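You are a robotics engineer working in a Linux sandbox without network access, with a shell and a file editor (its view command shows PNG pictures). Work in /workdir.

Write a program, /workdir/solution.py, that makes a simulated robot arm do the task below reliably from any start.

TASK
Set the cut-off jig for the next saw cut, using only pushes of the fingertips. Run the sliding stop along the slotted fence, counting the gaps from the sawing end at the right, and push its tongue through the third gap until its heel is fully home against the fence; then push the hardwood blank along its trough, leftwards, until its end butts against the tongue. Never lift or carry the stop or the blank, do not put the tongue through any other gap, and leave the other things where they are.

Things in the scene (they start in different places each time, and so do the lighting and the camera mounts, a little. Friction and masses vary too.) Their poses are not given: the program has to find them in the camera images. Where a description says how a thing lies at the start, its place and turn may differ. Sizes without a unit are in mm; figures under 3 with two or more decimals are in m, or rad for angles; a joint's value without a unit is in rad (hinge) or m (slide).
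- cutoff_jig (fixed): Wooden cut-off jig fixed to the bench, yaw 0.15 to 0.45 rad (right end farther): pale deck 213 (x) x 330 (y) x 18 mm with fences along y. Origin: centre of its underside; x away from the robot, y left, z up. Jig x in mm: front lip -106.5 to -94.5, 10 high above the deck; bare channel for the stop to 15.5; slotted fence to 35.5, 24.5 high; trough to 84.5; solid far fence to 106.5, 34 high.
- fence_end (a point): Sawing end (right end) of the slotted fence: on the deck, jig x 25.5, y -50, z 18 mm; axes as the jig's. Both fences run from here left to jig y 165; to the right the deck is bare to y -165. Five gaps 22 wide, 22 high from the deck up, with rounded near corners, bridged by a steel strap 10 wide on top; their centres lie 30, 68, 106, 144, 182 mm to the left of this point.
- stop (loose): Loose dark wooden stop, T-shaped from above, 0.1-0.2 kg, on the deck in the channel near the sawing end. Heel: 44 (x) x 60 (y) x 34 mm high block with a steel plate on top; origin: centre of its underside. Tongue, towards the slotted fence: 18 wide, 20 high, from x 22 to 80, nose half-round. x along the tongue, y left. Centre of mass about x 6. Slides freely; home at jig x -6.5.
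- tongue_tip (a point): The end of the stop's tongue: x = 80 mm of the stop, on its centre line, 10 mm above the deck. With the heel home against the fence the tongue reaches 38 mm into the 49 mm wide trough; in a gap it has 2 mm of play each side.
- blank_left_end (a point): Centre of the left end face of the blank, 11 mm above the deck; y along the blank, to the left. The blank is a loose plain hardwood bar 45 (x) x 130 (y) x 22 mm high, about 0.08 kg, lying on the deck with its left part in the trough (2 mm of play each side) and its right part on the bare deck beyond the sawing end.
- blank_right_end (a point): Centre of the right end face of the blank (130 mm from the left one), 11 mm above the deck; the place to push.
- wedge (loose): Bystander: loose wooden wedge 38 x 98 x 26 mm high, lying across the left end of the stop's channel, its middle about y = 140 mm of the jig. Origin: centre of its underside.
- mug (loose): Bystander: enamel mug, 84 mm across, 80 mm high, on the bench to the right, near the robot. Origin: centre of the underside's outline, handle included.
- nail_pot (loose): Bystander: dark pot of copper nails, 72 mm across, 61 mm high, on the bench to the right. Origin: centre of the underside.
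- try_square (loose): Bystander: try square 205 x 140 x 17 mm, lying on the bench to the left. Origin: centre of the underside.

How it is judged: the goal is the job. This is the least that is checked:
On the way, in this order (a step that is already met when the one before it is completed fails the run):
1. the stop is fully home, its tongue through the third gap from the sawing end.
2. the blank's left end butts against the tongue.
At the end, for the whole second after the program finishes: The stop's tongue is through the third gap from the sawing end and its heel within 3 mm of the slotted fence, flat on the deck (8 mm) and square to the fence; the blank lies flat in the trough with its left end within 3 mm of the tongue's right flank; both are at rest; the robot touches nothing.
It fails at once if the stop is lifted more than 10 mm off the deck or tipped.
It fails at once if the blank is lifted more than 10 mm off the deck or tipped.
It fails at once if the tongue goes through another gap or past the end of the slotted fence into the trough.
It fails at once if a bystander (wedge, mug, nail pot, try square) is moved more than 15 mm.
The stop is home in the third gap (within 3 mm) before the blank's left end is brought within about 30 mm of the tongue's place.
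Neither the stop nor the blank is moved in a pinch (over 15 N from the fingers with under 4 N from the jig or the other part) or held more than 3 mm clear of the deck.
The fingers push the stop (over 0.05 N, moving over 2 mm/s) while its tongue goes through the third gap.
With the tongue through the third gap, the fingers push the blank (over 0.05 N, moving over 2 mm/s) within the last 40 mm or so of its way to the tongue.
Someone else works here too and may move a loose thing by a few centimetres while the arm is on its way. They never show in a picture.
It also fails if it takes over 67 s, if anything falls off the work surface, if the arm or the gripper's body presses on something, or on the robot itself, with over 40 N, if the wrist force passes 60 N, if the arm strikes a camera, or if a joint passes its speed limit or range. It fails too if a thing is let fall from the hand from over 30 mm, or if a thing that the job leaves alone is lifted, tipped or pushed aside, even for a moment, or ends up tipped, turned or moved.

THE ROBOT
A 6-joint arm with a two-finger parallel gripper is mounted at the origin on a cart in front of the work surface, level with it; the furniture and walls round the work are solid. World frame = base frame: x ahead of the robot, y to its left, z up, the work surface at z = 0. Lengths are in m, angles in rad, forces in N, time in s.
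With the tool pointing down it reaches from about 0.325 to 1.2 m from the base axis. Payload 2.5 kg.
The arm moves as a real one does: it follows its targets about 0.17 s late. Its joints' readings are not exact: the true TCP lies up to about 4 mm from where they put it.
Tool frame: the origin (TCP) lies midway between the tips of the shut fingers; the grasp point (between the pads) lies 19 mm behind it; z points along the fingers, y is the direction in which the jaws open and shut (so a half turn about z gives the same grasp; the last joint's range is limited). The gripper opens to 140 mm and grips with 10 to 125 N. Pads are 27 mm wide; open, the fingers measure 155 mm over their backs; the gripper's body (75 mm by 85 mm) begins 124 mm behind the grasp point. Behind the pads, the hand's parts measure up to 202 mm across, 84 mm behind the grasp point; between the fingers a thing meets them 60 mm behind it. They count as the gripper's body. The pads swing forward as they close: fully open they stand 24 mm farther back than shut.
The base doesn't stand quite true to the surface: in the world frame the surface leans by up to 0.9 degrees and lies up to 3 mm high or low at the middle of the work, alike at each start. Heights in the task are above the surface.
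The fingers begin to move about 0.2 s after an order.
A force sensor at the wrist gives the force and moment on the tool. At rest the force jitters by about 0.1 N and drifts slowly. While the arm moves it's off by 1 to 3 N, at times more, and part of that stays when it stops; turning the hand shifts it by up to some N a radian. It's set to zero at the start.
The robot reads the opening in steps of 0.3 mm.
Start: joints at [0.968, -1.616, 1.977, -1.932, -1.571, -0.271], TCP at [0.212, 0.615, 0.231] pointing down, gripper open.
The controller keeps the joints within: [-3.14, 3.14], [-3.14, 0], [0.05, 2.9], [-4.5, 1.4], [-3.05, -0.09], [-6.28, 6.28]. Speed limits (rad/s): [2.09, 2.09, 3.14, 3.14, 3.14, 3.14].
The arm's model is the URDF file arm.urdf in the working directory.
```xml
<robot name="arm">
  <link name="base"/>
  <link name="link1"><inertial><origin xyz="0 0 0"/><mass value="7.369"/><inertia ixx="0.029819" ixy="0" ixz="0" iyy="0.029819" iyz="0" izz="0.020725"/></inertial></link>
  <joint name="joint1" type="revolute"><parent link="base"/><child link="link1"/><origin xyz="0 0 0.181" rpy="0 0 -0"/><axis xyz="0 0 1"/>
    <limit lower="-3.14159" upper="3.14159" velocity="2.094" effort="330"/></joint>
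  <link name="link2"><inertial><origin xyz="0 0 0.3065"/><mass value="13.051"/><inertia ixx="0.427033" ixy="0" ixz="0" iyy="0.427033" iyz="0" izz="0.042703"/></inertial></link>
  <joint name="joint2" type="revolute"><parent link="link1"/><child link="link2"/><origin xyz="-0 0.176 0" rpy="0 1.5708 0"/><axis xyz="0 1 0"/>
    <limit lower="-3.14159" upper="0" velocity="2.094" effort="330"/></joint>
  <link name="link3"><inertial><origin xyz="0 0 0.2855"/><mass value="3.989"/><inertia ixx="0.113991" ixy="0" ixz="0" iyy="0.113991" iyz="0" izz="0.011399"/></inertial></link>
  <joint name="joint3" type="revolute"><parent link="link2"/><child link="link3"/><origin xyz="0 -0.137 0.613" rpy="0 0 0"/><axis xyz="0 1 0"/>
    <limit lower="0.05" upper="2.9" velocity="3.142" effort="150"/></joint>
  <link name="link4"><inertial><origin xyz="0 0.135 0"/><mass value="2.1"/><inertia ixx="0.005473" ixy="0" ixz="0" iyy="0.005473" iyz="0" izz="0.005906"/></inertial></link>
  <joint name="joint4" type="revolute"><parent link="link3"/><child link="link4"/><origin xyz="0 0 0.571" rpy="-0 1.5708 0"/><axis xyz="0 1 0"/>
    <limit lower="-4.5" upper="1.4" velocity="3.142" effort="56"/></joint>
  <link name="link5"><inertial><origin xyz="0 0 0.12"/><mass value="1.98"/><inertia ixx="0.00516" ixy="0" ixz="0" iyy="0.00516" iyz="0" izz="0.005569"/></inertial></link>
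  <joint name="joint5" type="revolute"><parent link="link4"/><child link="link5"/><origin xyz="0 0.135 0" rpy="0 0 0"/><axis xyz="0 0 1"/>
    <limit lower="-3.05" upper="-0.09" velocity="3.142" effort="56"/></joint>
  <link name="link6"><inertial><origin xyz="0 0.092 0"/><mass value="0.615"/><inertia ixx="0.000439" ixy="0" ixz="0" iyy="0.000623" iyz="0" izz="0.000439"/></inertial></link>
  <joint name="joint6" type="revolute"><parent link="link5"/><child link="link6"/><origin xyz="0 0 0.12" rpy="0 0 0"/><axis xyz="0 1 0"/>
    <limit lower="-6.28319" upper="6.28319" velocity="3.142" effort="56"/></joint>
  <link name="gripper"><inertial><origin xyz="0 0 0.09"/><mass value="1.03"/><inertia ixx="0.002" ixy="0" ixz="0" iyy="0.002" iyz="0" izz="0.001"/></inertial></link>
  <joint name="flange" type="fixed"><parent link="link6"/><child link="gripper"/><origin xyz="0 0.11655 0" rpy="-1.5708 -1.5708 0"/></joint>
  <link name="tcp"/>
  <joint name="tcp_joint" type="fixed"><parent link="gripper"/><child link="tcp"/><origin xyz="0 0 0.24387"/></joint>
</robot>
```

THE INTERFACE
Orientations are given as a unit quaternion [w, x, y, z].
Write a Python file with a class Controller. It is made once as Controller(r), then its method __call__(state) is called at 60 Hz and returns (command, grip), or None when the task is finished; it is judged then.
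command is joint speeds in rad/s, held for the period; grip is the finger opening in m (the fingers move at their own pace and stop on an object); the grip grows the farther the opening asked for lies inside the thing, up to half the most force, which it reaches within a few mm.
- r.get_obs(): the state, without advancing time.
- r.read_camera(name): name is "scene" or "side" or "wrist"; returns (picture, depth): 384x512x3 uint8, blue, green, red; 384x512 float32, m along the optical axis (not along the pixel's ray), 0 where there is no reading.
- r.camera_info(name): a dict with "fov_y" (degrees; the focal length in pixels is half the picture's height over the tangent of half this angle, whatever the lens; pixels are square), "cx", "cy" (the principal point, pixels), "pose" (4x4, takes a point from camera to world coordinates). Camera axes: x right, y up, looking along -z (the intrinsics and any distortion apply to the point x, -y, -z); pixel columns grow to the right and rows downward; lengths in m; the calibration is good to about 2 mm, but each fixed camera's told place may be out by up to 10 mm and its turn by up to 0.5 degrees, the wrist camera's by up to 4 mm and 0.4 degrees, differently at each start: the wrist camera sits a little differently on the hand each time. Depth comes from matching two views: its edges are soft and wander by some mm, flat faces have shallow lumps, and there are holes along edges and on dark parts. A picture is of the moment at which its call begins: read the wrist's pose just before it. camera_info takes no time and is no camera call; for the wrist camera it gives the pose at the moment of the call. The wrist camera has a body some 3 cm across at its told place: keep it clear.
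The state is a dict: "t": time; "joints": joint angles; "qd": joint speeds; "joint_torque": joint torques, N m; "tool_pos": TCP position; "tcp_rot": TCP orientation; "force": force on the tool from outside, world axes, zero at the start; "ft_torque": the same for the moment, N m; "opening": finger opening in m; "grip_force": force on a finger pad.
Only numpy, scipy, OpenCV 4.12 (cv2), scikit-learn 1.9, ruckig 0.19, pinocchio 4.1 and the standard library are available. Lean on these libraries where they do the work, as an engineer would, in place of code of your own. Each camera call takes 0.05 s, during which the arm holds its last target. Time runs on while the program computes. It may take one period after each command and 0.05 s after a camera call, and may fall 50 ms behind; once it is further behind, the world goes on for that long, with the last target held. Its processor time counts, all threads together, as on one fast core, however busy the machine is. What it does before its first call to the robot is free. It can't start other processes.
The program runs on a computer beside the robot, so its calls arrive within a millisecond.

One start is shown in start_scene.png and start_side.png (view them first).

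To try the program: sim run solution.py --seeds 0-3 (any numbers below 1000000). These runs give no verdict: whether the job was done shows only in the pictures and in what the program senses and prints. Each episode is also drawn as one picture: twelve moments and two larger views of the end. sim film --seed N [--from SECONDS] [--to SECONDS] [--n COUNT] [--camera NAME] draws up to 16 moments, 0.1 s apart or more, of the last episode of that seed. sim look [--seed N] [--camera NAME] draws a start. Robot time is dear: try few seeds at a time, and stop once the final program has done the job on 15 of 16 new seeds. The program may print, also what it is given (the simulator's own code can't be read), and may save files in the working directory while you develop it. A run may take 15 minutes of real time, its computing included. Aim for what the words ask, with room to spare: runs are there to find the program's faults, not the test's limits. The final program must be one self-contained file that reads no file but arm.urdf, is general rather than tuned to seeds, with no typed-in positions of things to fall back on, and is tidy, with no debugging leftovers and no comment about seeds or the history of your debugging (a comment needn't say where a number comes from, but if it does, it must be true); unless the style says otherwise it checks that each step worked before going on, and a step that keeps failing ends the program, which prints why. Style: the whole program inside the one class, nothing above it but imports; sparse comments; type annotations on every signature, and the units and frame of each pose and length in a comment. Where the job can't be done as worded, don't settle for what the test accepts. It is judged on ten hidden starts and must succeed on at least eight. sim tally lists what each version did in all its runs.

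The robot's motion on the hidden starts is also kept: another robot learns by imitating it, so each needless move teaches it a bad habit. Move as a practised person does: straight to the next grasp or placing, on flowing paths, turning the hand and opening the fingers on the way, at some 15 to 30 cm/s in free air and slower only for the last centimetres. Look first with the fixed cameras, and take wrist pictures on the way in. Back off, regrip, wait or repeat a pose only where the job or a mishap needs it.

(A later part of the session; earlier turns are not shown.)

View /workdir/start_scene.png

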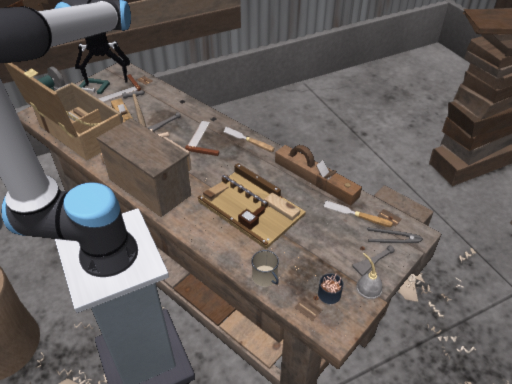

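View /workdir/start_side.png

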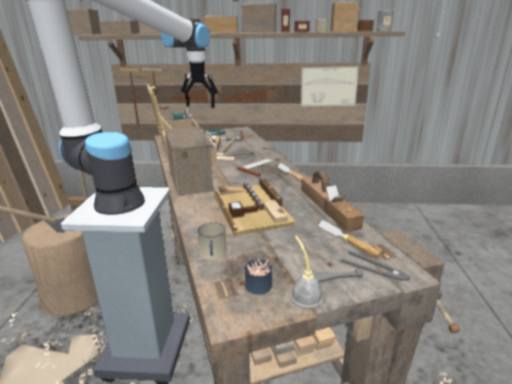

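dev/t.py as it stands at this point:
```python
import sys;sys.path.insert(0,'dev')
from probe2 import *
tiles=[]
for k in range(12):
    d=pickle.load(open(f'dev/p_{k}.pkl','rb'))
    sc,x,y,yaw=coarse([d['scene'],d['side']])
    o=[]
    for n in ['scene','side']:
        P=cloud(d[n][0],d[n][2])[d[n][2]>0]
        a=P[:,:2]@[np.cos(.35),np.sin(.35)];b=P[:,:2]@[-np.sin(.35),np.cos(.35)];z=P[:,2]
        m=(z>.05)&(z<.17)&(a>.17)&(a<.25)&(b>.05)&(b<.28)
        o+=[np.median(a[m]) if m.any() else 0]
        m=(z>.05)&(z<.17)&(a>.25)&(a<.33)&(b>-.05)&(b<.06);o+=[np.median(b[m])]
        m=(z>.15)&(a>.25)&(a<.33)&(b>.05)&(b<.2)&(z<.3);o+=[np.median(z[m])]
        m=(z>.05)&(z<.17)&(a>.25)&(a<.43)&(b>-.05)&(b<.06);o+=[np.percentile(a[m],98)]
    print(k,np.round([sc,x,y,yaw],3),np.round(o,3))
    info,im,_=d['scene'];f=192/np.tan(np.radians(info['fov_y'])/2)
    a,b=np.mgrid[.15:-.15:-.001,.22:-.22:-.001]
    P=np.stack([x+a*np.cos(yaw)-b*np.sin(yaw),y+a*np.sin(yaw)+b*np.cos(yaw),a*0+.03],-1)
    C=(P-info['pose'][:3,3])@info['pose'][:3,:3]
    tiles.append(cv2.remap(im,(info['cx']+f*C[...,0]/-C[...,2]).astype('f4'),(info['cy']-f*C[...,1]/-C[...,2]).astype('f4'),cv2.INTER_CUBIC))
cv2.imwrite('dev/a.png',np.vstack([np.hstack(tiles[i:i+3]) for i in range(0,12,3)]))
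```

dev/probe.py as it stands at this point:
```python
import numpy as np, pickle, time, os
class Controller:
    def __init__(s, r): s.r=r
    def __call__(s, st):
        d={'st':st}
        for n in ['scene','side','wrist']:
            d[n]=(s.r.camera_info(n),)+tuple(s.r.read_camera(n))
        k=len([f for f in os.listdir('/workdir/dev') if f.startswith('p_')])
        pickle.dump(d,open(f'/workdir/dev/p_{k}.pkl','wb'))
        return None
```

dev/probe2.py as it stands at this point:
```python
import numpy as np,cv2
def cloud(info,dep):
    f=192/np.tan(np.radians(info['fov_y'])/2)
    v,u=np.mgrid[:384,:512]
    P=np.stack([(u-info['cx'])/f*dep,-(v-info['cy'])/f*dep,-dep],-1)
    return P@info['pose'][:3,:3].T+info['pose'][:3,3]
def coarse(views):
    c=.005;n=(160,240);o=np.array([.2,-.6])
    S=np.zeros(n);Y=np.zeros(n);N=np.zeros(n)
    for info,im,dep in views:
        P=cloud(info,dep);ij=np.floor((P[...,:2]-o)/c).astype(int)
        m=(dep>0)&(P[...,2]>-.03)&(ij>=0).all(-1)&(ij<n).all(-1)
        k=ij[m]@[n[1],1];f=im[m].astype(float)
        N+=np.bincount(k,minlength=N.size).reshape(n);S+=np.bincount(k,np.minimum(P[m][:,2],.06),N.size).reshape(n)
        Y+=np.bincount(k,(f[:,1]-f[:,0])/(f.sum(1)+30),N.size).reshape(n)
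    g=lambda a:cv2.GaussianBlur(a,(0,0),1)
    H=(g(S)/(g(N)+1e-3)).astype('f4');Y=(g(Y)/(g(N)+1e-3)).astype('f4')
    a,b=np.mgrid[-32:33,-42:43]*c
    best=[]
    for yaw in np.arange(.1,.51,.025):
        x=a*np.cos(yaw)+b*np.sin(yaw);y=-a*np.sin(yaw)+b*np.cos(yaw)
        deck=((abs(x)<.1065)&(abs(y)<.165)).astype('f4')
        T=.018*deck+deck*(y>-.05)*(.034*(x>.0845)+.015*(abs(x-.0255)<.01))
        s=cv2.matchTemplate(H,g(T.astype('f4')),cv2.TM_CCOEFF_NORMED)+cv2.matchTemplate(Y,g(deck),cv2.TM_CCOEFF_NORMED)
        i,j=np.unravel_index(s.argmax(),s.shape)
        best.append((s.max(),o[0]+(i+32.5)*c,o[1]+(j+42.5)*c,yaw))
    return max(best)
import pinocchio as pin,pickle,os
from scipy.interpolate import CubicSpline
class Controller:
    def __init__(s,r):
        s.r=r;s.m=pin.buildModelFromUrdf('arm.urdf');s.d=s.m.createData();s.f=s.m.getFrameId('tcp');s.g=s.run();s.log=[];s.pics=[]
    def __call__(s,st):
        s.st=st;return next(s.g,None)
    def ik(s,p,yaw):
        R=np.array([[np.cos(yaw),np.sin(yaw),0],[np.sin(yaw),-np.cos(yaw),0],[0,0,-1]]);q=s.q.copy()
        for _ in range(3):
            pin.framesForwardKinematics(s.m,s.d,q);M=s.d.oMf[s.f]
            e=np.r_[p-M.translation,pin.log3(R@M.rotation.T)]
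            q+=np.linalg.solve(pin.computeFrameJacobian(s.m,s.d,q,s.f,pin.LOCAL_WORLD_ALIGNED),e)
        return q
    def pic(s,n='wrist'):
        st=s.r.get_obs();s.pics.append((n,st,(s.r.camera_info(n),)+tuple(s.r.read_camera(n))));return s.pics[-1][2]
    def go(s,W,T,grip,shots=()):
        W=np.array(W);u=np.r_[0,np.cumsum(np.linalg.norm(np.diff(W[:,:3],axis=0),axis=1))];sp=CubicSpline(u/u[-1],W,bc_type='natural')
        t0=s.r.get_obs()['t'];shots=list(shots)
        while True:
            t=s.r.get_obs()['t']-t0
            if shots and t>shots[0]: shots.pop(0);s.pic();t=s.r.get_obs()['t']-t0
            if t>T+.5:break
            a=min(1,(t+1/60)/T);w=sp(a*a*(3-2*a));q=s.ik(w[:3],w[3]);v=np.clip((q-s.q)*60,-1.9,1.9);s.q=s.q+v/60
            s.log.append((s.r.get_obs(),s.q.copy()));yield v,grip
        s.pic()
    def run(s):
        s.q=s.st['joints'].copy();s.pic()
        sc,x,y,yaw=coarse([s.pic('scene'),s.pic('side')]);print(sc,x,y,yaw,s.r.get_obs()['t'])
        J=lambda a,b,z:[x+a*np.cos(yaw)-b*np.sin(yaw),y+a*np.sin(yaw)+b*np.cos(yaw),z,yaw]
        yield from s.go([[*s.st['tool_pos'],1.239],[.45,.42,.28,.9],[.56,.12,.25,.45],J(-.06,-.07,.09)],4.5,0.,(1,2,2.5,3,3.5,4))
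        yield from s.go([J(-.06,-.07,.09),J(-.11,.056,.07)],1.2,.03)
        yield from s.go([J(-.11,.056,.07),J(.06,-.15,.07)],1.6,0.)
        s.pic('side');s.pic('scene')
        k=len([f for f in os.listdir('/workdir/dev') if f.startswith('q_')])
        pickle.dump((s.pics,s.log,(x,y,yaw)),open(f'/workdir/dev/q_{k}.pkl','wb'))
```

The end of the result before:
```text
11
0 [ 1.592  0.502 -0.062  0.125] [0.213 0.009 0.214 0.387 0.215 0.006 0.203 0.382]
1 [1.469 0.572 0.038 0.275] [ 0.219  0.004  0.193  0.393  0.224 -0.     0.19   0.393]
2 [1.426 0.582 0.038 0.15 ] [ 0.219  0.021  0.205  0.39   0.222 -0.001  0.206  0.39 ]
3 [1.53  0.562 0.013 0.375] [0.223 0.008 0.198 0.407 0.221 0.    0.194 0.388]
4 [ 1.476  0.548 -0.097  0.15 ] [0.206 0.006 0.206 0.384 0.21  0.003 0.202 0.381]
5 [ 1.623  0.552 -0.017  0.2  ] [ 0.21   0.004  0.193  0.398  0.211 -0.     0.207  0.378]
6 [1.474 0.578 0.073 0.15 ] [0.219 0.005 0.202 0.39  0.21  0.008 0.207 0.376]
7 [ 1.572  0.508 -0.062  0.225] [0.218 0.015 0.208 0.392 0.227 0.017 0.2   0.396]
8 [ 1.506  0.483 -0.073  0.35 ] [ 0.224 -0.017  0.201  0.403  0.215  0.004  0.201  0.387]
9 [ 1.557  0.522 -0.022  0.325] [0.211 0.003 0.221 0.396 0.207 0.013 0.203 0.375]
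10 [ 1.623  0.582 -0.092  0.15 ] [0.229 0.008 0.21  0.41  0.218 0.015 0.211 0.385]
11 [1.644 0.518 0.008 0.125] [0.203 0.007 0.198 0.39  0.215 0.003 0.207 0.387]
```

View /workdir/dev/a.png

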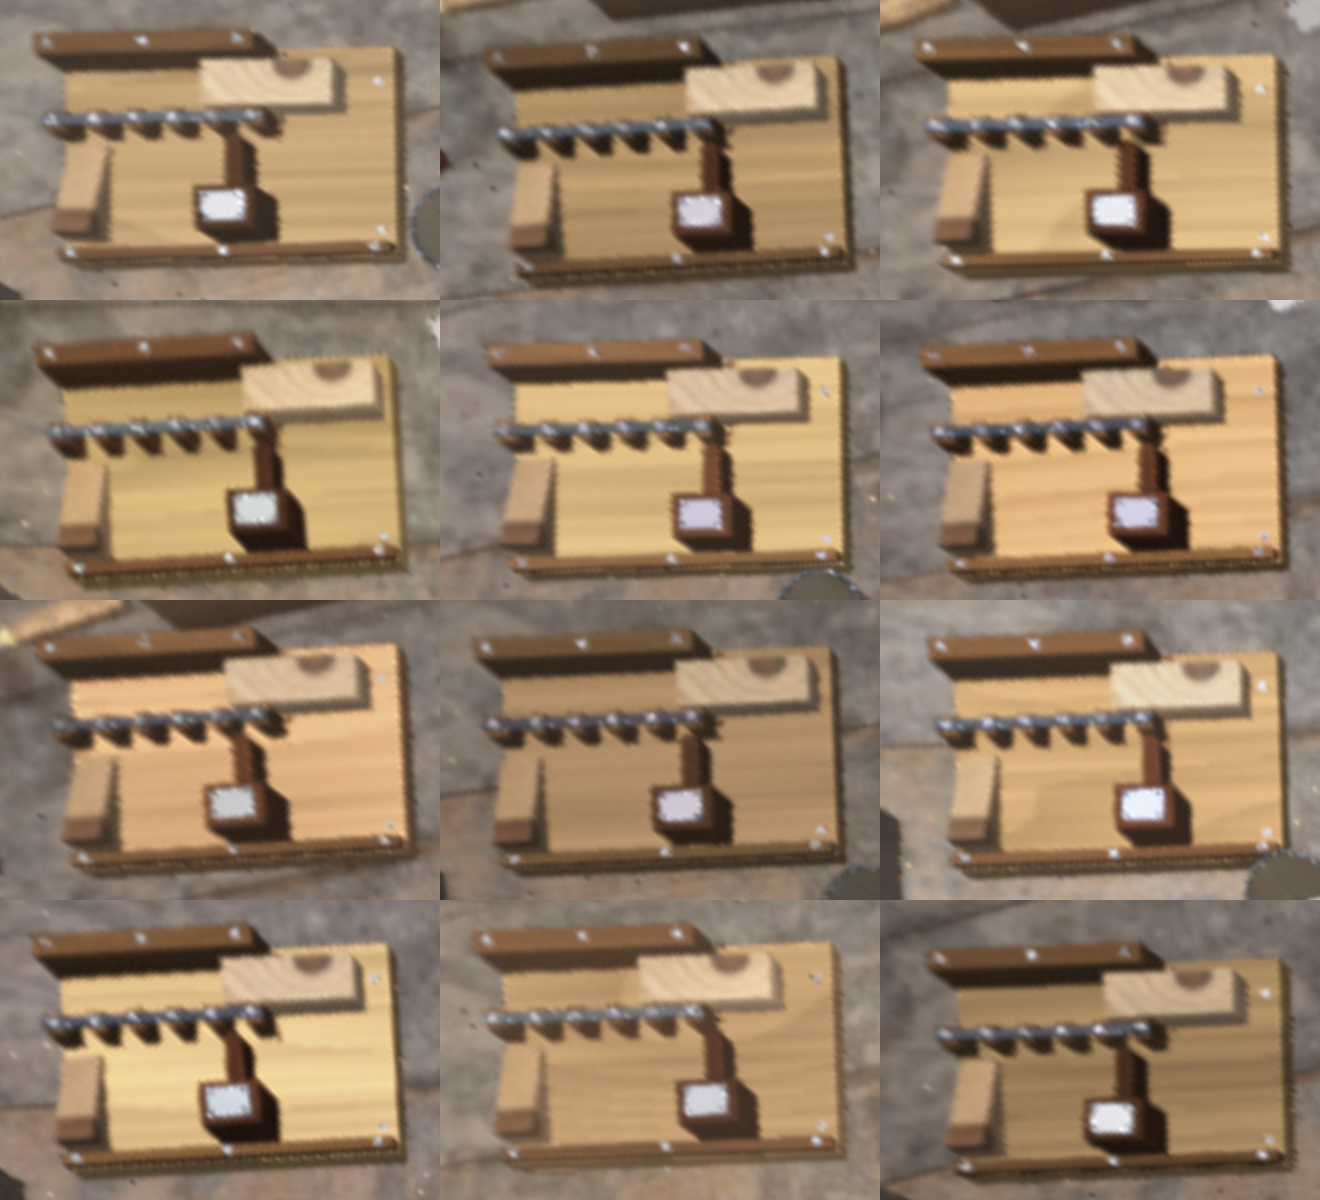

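```bash
cd /workdir; cat > dev/geo.py <<'E'
import numpy as np,pinocchio as pin,itertools
from scipy.spatial.transform import Rotation as Ro
m=pin.buildModelFromUrdf('arm.urdf');d=m.createData();F=m.getFrameId('tcp')
R0=np.array([[0,1,0],[1,0,0],[0,0,-1.]])
def rot(yaw,a,b): return Ro.from_euler('ZXY',[yaw,-a,b]).as_matrix()@R0
def need(p,yaw,b,q1=-.27):
    n=np.array([-np.sin(q1),np.cos(q1),0]);s=(.174-n@p)/.36042
    return np.arcsin(np.clip((s-np.sin(yaw-q1)*np.sin(b))/(np.cos(yaw-q1)*np.cos(b)),.1,.95))
def ik(q,p,R,n=20):
    q=q.copy()
    for _ in range(n):
        pin.framesForwardKinematics(m,d,q);M=d.oMf[F]
        e=np.r_[p-M.translation,pin.log3(R@M.rotation.T)]
        dq=np.linalg.solve(pin.computeFrameJacobian(m,d,q,F,pin.LOCAL_WORLD_ALIGNED),e);q+=dq/max(1,abs(dq).max()/.3)
    return q
def clear(q):
    pin.framesForwardKinematics(m,d,q);T=d.oMf[F];S=[]
    for z in np.arange(.15,.37,.03):S.append(('body',T.act(np.array([0,0,-z])),.055))
    for y in(-1,1):S.append(('link',T.act(np.array([0,y*.055,-.105])),.025))
    S.append(('cam',T.act(np.array([.066,0,-.224])),.025))
    for y in np.linspace(-.04,.19,6):S.append(('w1',d.oMi[4].act(np.array([0,y,0])),.06))
    for z in(0,.06,.12,.17):S.append(('w2',d.oMi[5].act(np.array([0,0,z])),.05))
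    o=[]
    for n,p,r in S:
        c=np.array([p[0]*np.cos(.35)+p[1]*np.sin(.35),-p[0]*np.sin(.35)+p[1]*np.cos(.35),p[2]])
        o.append((round(np.linalg.norm(c-np.clip(c,[.21,0,0],[.395,.33,.205]))-r,3),n))
    return min(o)
if __name__=='__main__':
  for x,y,yaw in itertools.product([.48,.58],[-.1,-.02,.07],[.15,.45]):
    o=[]
    for px,py in[(-.064,-.1),(-.064,.015),(-.12,.056),(.06,-.18),(.06,-.09)]:
        p=np.array([x+px*np.cos(yaw)-py*np.sin(yaw),y+px*np.sin(yaw)+py*np.cos(yaw),.035]);b=.22
        a=need(p,yaw,b);q=ik(np.array([-.2,-1.6,2.2,-2.1,-1.57,-2.]),p,rot(yaw,a,b))
        o.append(f'{np.degrees(a):3.0f} {clear(q)[0]:.3f} {clear(q)[1]:4s}')
    print(x,y,yaw,' | '.join(o),q.round(2))
E
python3 dev/geo.py
```

```text
0.48 -0.1 0.15  45 0.004 w1   |  22 0.082 cam  |  20 0.033 cam  |  51 0.081 w1   |  32 0.127 w1   [-0.27 -1.39  2.31 -2.49 -2.16 -1.93]
0.48 -0.1 0.45  52 -0.060 w1   |  27 0.062 cam  |  29 0.022 cam  |  45 0.061 w1   |  27 0.107 w1   [-0.27 -1.43  2.35 -2.64 -2.06 -2.27]
0.48 -0.02 0.15  28 0.083 w1   |   8 0.073 cam  |   6 0.026 cam  |  33 0.134 w1   |  16 0.173 w1   [-0.27 -1.46  2.25 -2.27 -1.92 -1.94]
0.48 -0.02 0.45  30 0.054 w1   |  10 0.055 cam  |  11 0.018 cam  |  24 0.146 w1   |   9 0.181 w1   [-0.27 -1.46  2.24 -2.28 -1.83 -2.26]
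0.48 0.07 0.15  11 0.090 cam  |   6 0.029 body |   6 -0.040 body |  16 0.184 w1   |   6 0.179 link [-0.22 -1.47  2.21 -2.14 -1.74 -1.92]
0.48 0.07 0.45  10 0.098 cam  |   6 0.031 body |   6 -0.021 body |   6 0.219 w1   |   6 0.183 w1   [-0.15 -1.45  2.2  -2.19 -1.78 -2.15]
0.58 -0.1 0.15  39 0.085 w1   |  17 0.147 w1   |  15 0.111 cam  |  44 0.195 w1   |  26 0.226 w1   [-0.27 -1.28  2.1  -2.36 -2.07 -1.93]
0.58 -0.1 0.45  43 0.022 w1   |  21 0.102 w1   |  22 0.079 cam  |  37 0.184 w1   |  20 0.214 w1   [-0.27 -1.31  2.13 -2.45 -1.98 -2.26]
0.58 -0.02 0.15  23 0.142 w1   |   6 0.157 link |   6 0.094 body |  27 0.236 w1   |  12 0.260 w1   [-0.27 -1.32  2.05 -2.17 -1.84 -1.95]
0.58 -0.02 0.45  23 0.119 w1   |   6 0.146 cam  |   6 0.083 cam  |  18 0.257 w1   |   6 0.266 w1   [-0.25 -1.31  2.03 -2.18 -1.79 -2.25]
0.58 0.07 0.15   7 0.181 w1   |   6 0.098 link |   6 0.029 link |  11 0.273 w1   |   6 0.260 w1   [-0.19 -1.32  2.02 -2.1  -1.74 -1.89]
0.58 0.07 0.45   6 0.186 w1   |   6 0.114 link |   6 0.052 body |   6 0.295 w1   |   6 0.252 w1   [-0.13 -1.31  2.02 -2.15 -1.77 -2.13]
```

```bash
cd /workdir; cat > dev/t.py <<'E'
import sys;sys.path.insert(0,'dev')
from geo import *
for (x,y),yaw in itertools.product([(.448,.025),(.503,-.125),(.48,-.1),(.47,-.05),(.5,.05),(.58,.07),(.58,-.1)],[.15,.45]):
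    o=[]
    for px,py,b in[(-.064,-.1,.38),(-.064,.015,.38),(-.12,.056,.38),(.06,-.18,.22),(.06,-.09,.22)]:
        p=np.array([x+px*np.cos(yaw)-py*np.sin(yaw),y+px*np.sin(yaw)+py*np.cos(yaw),.035])
        a=need(p,yaw,b);q=ik(np.array([-.2,-1.6,2.2,-2.1,-1.57,-2.]),p,rot(yaw,a,b))
        o.append(f'{np.degrees(a):3.0f} {clear(q)[0]:.3f} {clear(q)[1]:4s}')
    print(x,y,yaw,' | '.join(o),q.round(2))
E
python3 dev/t.py
sed '/__main__/,$d' dev/coarse.py > dev/probe3.py
sed '/__main__/,$d' dev/geo.py >> dev/probe3.py
cat >> dev/probe3.py <<'E'
import pickle,os
from scipy.interpolate import CubicSpline
class Controller:
    def __init__(s,r):
        s.r=r;s.g=s.run();s.log=[];s.pics=[]
    def __call__(s,st):
        s.st=st;return next(s.g,None)
    def pic(s,n='wrist'):
        st=s.r.get_obs();s.pics.append((n,st,(s.r.camera_info(n),)+tuple(s.r.read_camera(n))));return s.pics[-1][2]
    def go(s,W,T,grip,shots=()):
        W=np.array(W);u=np.r_[0,np.cumsum(np.linalg.norm(np.diff(W[:,:3],axis=0),axis=1))];sp=CubicSpline(u/u[-1],W,bc_type='natural')
        t0=s.r.get_obs()['t'];shots=list(shots)
        while True:
            t=s.r.get_obs()['t']-t0
            if t>T+.4:break
            shot=shots and t>shots[0]
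            a=min(1,(t+1/60+(.025 if shot else 0))/T);w=sp(a*a*(3-2*a))
            if w[1]<.1:w[4]=max(w[4],need(w[:3],w[3],w[5]))
            q=ik(s.q,w[:3],rot(*w[3:]),3);v=np.clip((q-s.q)*60,-1.9,1.9);s.q=s.q+v/60
            s.log.append((s.r.get_obs(),s.q.copy()));yield v,grip
            if shot:shots.pop(0);s.pic()
        s.pic()
    def run(s):
        s.q=s.st['joints'].copy();s.pic()
        sc,x,y,yaw=coarse([s.pic('scene'),s.pic('side')]);print(sc,x,y,yaw,s.r.get_obs()['t'])
        def J(a,b,z,be):
            p=np.array([x+a*np.cos(yaw)-b*np.sin(yaw),y+a*np.sin(yaw)+b*np.cos(yaw),z]);return [*p,yaw,need(p,yaw,be),be]
        A=J(-.064,-.085,.075,.35);B=J(-.11,.056,.075,.35);C=J(.06,-.17,.065,.22)
        yield from s.go([[*s.st['tool_pos'],1.239-np.pi/2,0,0],[.45,.42,.26,0,.3*A[4],.12],[.54,.12,.2,A[3],.7*A[4],.28],A],4.5,.016,(1,2,2.5,3,3.5,4))
        yield from s.go([A,B],1.2,.016,(.6,))
        yield from s.go([B,C],1.6,.016,(.6,1.))
        s.pic('side');s.pic('scene')
        k=len([f for f in os.listdir('/workdir/dev') if f.startswith('q_')])
        pickle.dump((s.pics,s.log,(x,y,yaw)),open(f'/workdir/dev/q_{k}.pkl','wb'))
E
sim run dev/probe3.py --seeds 0
```

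```text
0.448 0.025 0.15  18 0.098 cam  |   6 0.050 body |   6 -0.007 body |  25 0.134 w1   |  10 0.168 w1   [-0.27 -1.52  2.28 -2.2  -1.82 -1.95]
0.448 0.025 0.45  14 0.102 cam  |   6 0.034 cam  |   6 0.005 cam  |  16 0.158 w1   |   6 0.167 cam  [-0.24 -1.51  2.27 -2.22 -1.79 -2.23]
0.503 -0.125 0.15  47 0.048 w1   |  23 0.125 w1   |  20 0.079 cam  |  57 0.100 w1   |  35 0.133 w1   [-0.27 -1.34  2.28 -2.55 -2.22 -1.93]
0.503 -0.125 0.45  49 -0.023 w1   |  24 0.082 w1   |  26 0.064 cam  |  51 0.075 w1   |  31 0.103 w1   [-0.27 -1.37  2.34 -2.74 -2.12 -2.29]
0.48 -0.1 0.15  42 0.051 w1   |  19 0.113 cam  |  16 0.056 cam  |  51 0.081 w1   |  32 0.127 w1   [-0.27 -1.39  2.31 -2.49 -2.16 -1.93]
0.48 -0.1 0.45  43 -0.006 w1   |  20 0.088 cam  |  21 0.045 cam  |  45 0.061 w1   |  27 0.107 w1   [-0.27 -1.43  2.35 -2.64 -2.06 -2.27]
0.47 -0.05 0.15  32 0.089 w1   |  10 0.098 cam  |   8 0.041 cam  |  40 0.103 w1   |  22 0.150 w1   [-0.27 -1.45  2.29 -2.35 -2.01 -1.94]
0.47 -0.05 0.45  30 0.060 w1   |   9 0.079 cam  |  10 0.033 cam  |  32 0.103 w1   |  16 0.148 w1   [-0.27 -1.47  2.3  -2.41 -1.92 -2.26]
0.5 0.05 0.15  10 0.144 cam  |   6 0.061 link |   6 0.006 body |  18 0.192 w1   |   6 0.207 link [-0.25 -1.44  2.18 -2.14 -1.75 -1.94]
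0.5 0.05 0.45   6 0.154 cam  |   6 0.071 body |   6 0.010 body |   8 0.228 w1   |   6 0.197 w1   [-0.18 -1.42  2.17 -2.19 -1.78 -2.17]
0.58 0.07 0.15   6 0.195 link |   6 0.114 link |   6 0.046 link |  11 0.273 w1   |   6 0.260 w1   [-0.19 -1.32  2.02 -2.1  -1.74 -1.89]
0.58 0.07 0.45   6 0.217 w1   |   6 0.124 link |   6 0.062 link |   6 0.295 w1   |   6 0.252 w1   [-0.13 -1.31  2.02 -2.15 -1.77 -2.13]
0.58 -0.1 0.15  36 0.148 w1   |  14 0.195 w1   |  11 0.146 cam  |  44 0.195 w1   |  26 0.226 w1   [-0.27 -1.28  2.1  -2.36 -2.07 -1.93]
0.58 -0.1 0.45  35 0.104 w1   |  13 0.161 w1   |  15 0.114 cam  |  37 0.184 w1   |  20 0.214 w1   [-0.27 -1.31  2.13 -2.45 -1.98 -2.26]
seed 0: ran (10.23 s)
  peaks (forces smoothed over 0.04 s; joint_speed as a share of its limit): {'wrist_N': 1.82, 'joint_speed': 0.2}
  printed:
    1.5931193 0.5025 -0.0625 0.125 0.15
seed 0 drawn, picture: /workdir/pics/film_14_0.png
1 run
```

View /workdir/pics/film_14_0.png

```bash
cd /workdir; cat > dev/t.py <<'E'
import sys;sys.path.insert(0,'dev')
from probe3 import *
pics,log,j=pickle.load(open('dev/q_0.pkl','rb'))
W=[p for p in pics if p[0]=='wrist'][1:]
print([round(p[1]['t'],2) for p in W],[p[1]['opening'] for p in W])
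cv2.imwrite('dev/a.png',np.vstack([np.hstack([p[2][1] for p in W[i:i+3]]) for i in range(0,12,3)]))
o=[]
for k in (6,8,11):
    info,im,dep=W[k][2];P=cloud(info,dep);h=cv2.applyColorMap(np.clip((P[...,2]+.005)/.065*255,0,255).astype('u1'),cv2.COLORMAP_JET);h[dep==0]=0
    o.append(cv2.resize(np.hstack([im,h]),None,fx=1.5,fy=1.5))
cv2.imwrite('dev/b.png',np.vstack(o))
for st,q in log[95:150]: print(round(st['t'],3),q[0].round(4),st['joints'][0].round(4),st['qd'][0].round(3),st['force'].round(2))
for st,q in log[::15]: print(round(st['t'],3),st['joints'][0].round(3),st['force'].round(2))
E
python3 dev/t.py
```

View /workdir/dev/a.png

View /workdir/dev/b.png

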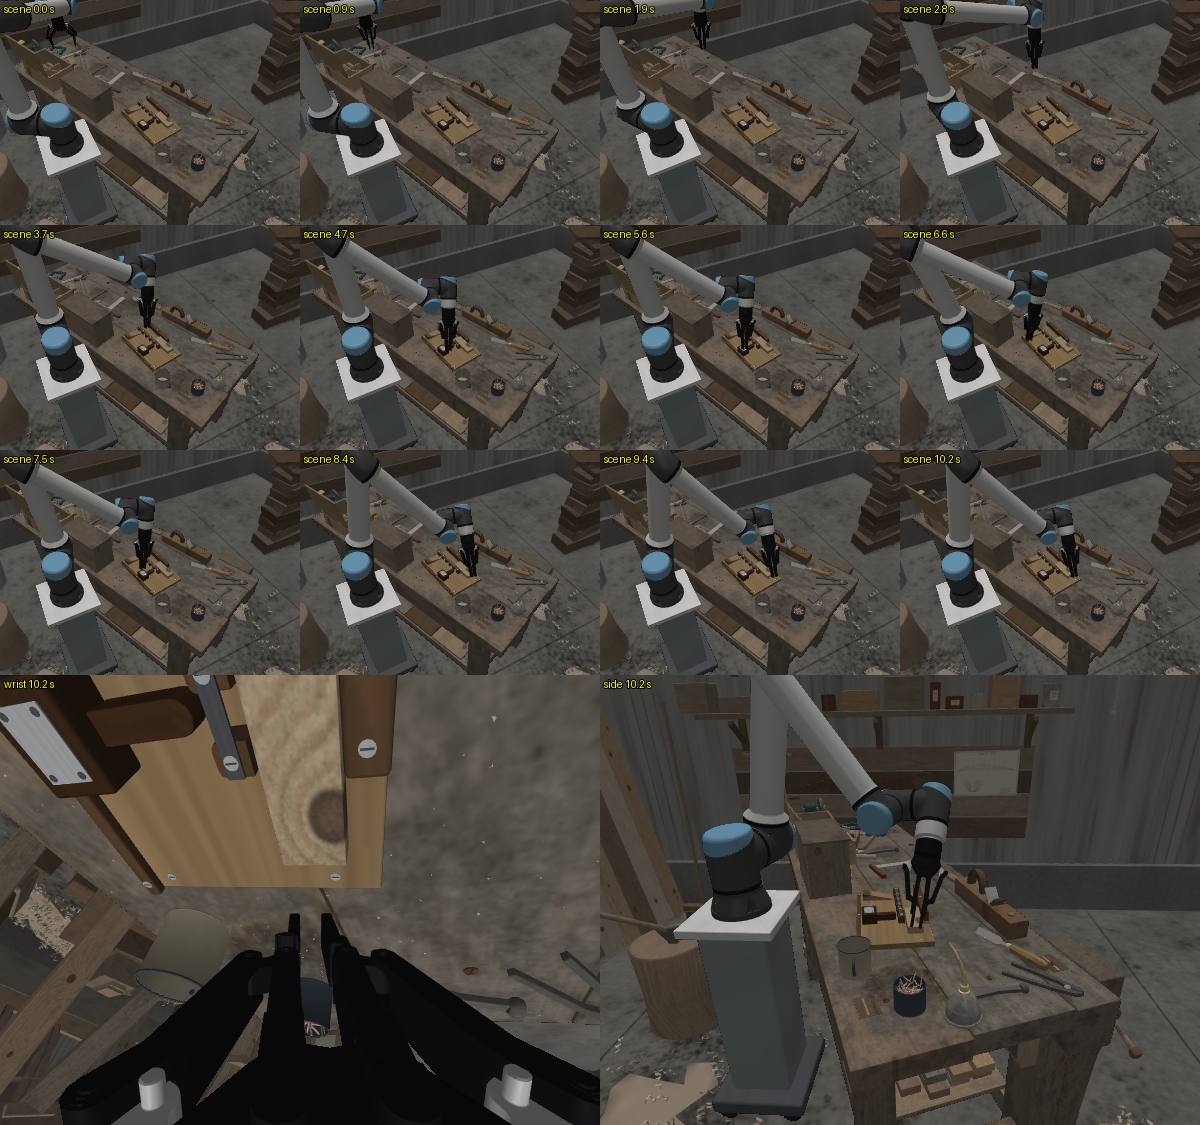

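```text
[1.18, 2.18, 2.68, 3.18, 3.68, 4.18, 5.07, 5.73, 6.72, 7.4, 7.8, 8.78] [0.016017, 0.016017, 0.016017, 0.016017, 0.016017, 0.016017, 0.016017, 0.016017, 0.016017, 0.016017, 0.016017, 0.016017]
1.783 0.5382 0.6032 -0.368 [-3.07  1.29 -1.01]
1.8 0.5319 0.5971 -0.366 [-1.76  1.43 -0.5 ]
1.817 0.5257 0.5909 -0.37 [-1.04  0.88 -1.26]
1.833 0.5195 0.5848 -0.37 [-0.41  0.69  0.07]
1.85 0.5132 0.5786 -0.366 [ 0.55 -0.02 -0.8 ]
1.867 0.5069 0.5724 -0.372 [ 0.61 -0.24  0.25]
1.883 0.5007 0.5663 -0.371 [ 0.35  0.   -0.5 ]
1.9 0.4943 0.5601 -0.372 [0.35 0.06 0.03]
1.917 0.488 0.5539 -0.372 [1.02 0.18 0.83]
1.933 0.4817 0.5477 -0.373 [1.41 0.45 0.6 ]
1.95 0.4754 0.5414 -0.371 [ 1.74  0.13 -0.8 ]
1.967 0.4691 0.5352 -0.374 [ 1.1  -1.22 -0.42]
1.983 0.4627 0.529 -0.376 [-0.66 -0.37  0.35]
2.0 0.4564 0.5227 -0.374 [-0.12 -0.05  0.6 ]
2.017 0.45 0.5165 -0.375 [-0.18 -0.08  0.27]
2.033 0.4437 0.5102 -0.378 [1.39 1.12 0.37]
2.05 0.4373 0.5039 -0.376 [1.69 0.82 0.37]
2.067 0.431 0.4976 -0.378 [ 0.08 -0.66 -0.5 ]
2.083 0.4246 0.4913 -0.376 [-0.89  0.14 -0.04]
2.1 0.4182 0.485 -0.378 [-0.83  0.53  1.57]
2.117 0.4119 0.4787 -0.379 [-1.4  -0.12  1.63]
2.133 0.4055 0.4724 -0.381 [-1.42  0.5   1.15]
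2.15 0.3991 0.4661 -0.38 [-1.53  1.41 -0.92]
2.167 0.3832 0.4597 -0.381 [-1.46  0.24 -0.92]
2.233 0.3673 0.434 -0.413 [-1.63  2.31  1.04]
2.25 0.361 0.4272 -0.404 [ 1.47 -0.95  1.67]
2.267 0.3546 0.4207 -0.376 [ 0.98 -0.79  0.74]
2.283 0.3483 0.4146 -0.349 [1.67 0.67 0.27]
2.3 0.342 0.4087 -0.359 [-1.36  2.92  1.2 ]
2.317 0.3356 0.4027 -0.368 [-1.59  2.99  2.81]
2.333 0.3293 0.3964 -0.374 [-0.07  2.94  0.55]
2.35 0.323 0.3902 -0.379 [-0.42  0.82 -0.65]
2.367 0.3167 0.3838 -0.382 [-1.52  0.67 -0.6 ]
2.383 0.3104 0.3775 -0.382 [-1.51 -1.06 -1.14]
2.4 0.3041 0.3711 -0.385 [-0.39 -0.16 -1.37]
2.417 0.2979 0.3647 -0.384 [ 0.05  0.71 -0.12]
2.433 0.2916 0.3584 -0.381 [ 0.41  0.59 -2.06]
2.45 0.2854 0.352 -0.383 [-0.72  1.56 -0.81]
2.467 0.2791 0.3456 -0.383 [-0.53  0.82  0.07]
2.483 0.2729 0.3393 -0.381 [-1.36 -0.18 -0.39]
2.5 0.2667 0.3329 -0.38 [-1.42 -0.07 -0.76]
2.517 0.2605 0.3266 -0.381 [-1.84 -0.6  -0.88]
2.533 0.2544 0.3203 -0.378 [-4.11 -0.42  0.27]
2.55 0.2482 0.314 -0.377 [-0.92  0.14 -0.17]
2.567 0.242 0.3077 -0.377 [-0.55 -0.51  0.74]
2.583 0.2359 0.3014 -0.377 [-1.29 -0.16  0.34]
2.6 0.2298 0.2952 -0.374 [-1.23 -1.49 -0.31]
2.617 0.2237 0.2889 -0.373 [-0.71 -0.48 -0.69]
2.633 0.2176 0.2827 -0.376 [-0.67 -0.33 -0.22]
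2.65 0.2116 0.2765 -0.373 [ 0.21 -0.1   0.2 ]
2.667 0.1965 0.2702 -0.373 [-0.39  0.07 -0.69]
2.733 0.1816 0.2452 -0.395 [ 0.54  2.93 -2.12]
2.75 0.1757 0.2386 -0.389 [ 1.39  0.68 -2.47]
2.767 0.1698 0.2324 -0.362 [ 2.19  0.08 -3.02]
2.783 0.1639 0.2266 -0.335 [ 2.02 -0.93 -3.54]
0.15 0.968 [-0.01  0.11 -0.04]
0.4 0.965 [-0.89  0.34  0.03]
0.65 0.94 [-0.85  1.4  -0.11]
0.9 0.891 [-1.34 -0.61 -0.4 ]
1.15 0.822 [ 0.3   0.46 -0.09]
1.45 0.723 [-0.62 -1.43 -0.05]
1.7 0.634 [-0.42  0.51 -0.26]
1.95 0.541 [ 1.74  0.13 -0.8 ]
2.25 0.427 [ 1.47 -0.95  1.67]
2.5 0.333 [-1.42 -0.07 -0.76]
2.8 0.221 [ 0.48  1.24 -2.23]
3.05 0.133 [-1.14 -1.79  1.61]
3.35 0.034 [-1.16 -2.15 -0.09]
3.6 -0.044 [-1.78  0.18 -2.44]
3.9 -0.129 [-0.4  -1.18 -2.27]
4.15 -0.19 [-0.47 -1.77 -1.29]
4.45 -0.243 [-0.38  0.29 -1.69]
4.7 -0.266 [-1.21 -1.01 -0.78]
4.95 -0.27 [-0.71 -0.05 -0.78]
5.25 -0.27 [-0.76 -1.11 -0.69]
5.5 -0.269 [-1.66 -1.4  -0.52]
5.8 -0.267 [ 0.07 -0.35  0.38]
6.05 -0.267 [-0.76  0.05  0.22]
6.3 -0.269 [-2.19 -1.1   0.09]
6.55 -0.27 [-1.27 -0.38 -0.15]
6.85 -0.27 [-0.68 -0.05  0.15]
7.1 -0.269 [-0.9   0.75  0.85]
7.35 -0.267 [ 0.18 -0.04  1.09]
7.65 -0.264 [-2.67 -0.75 -0.97]
7.95 -0.264 [-1.54  0.44  0.05]
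8.2 -0.267 [-1.86  0.26 -0.67]
8.45 -0.27 [-1.31 -0.87 -0.82]
8.7 -0.27 [-0.72 -0.46 -0.94]
```

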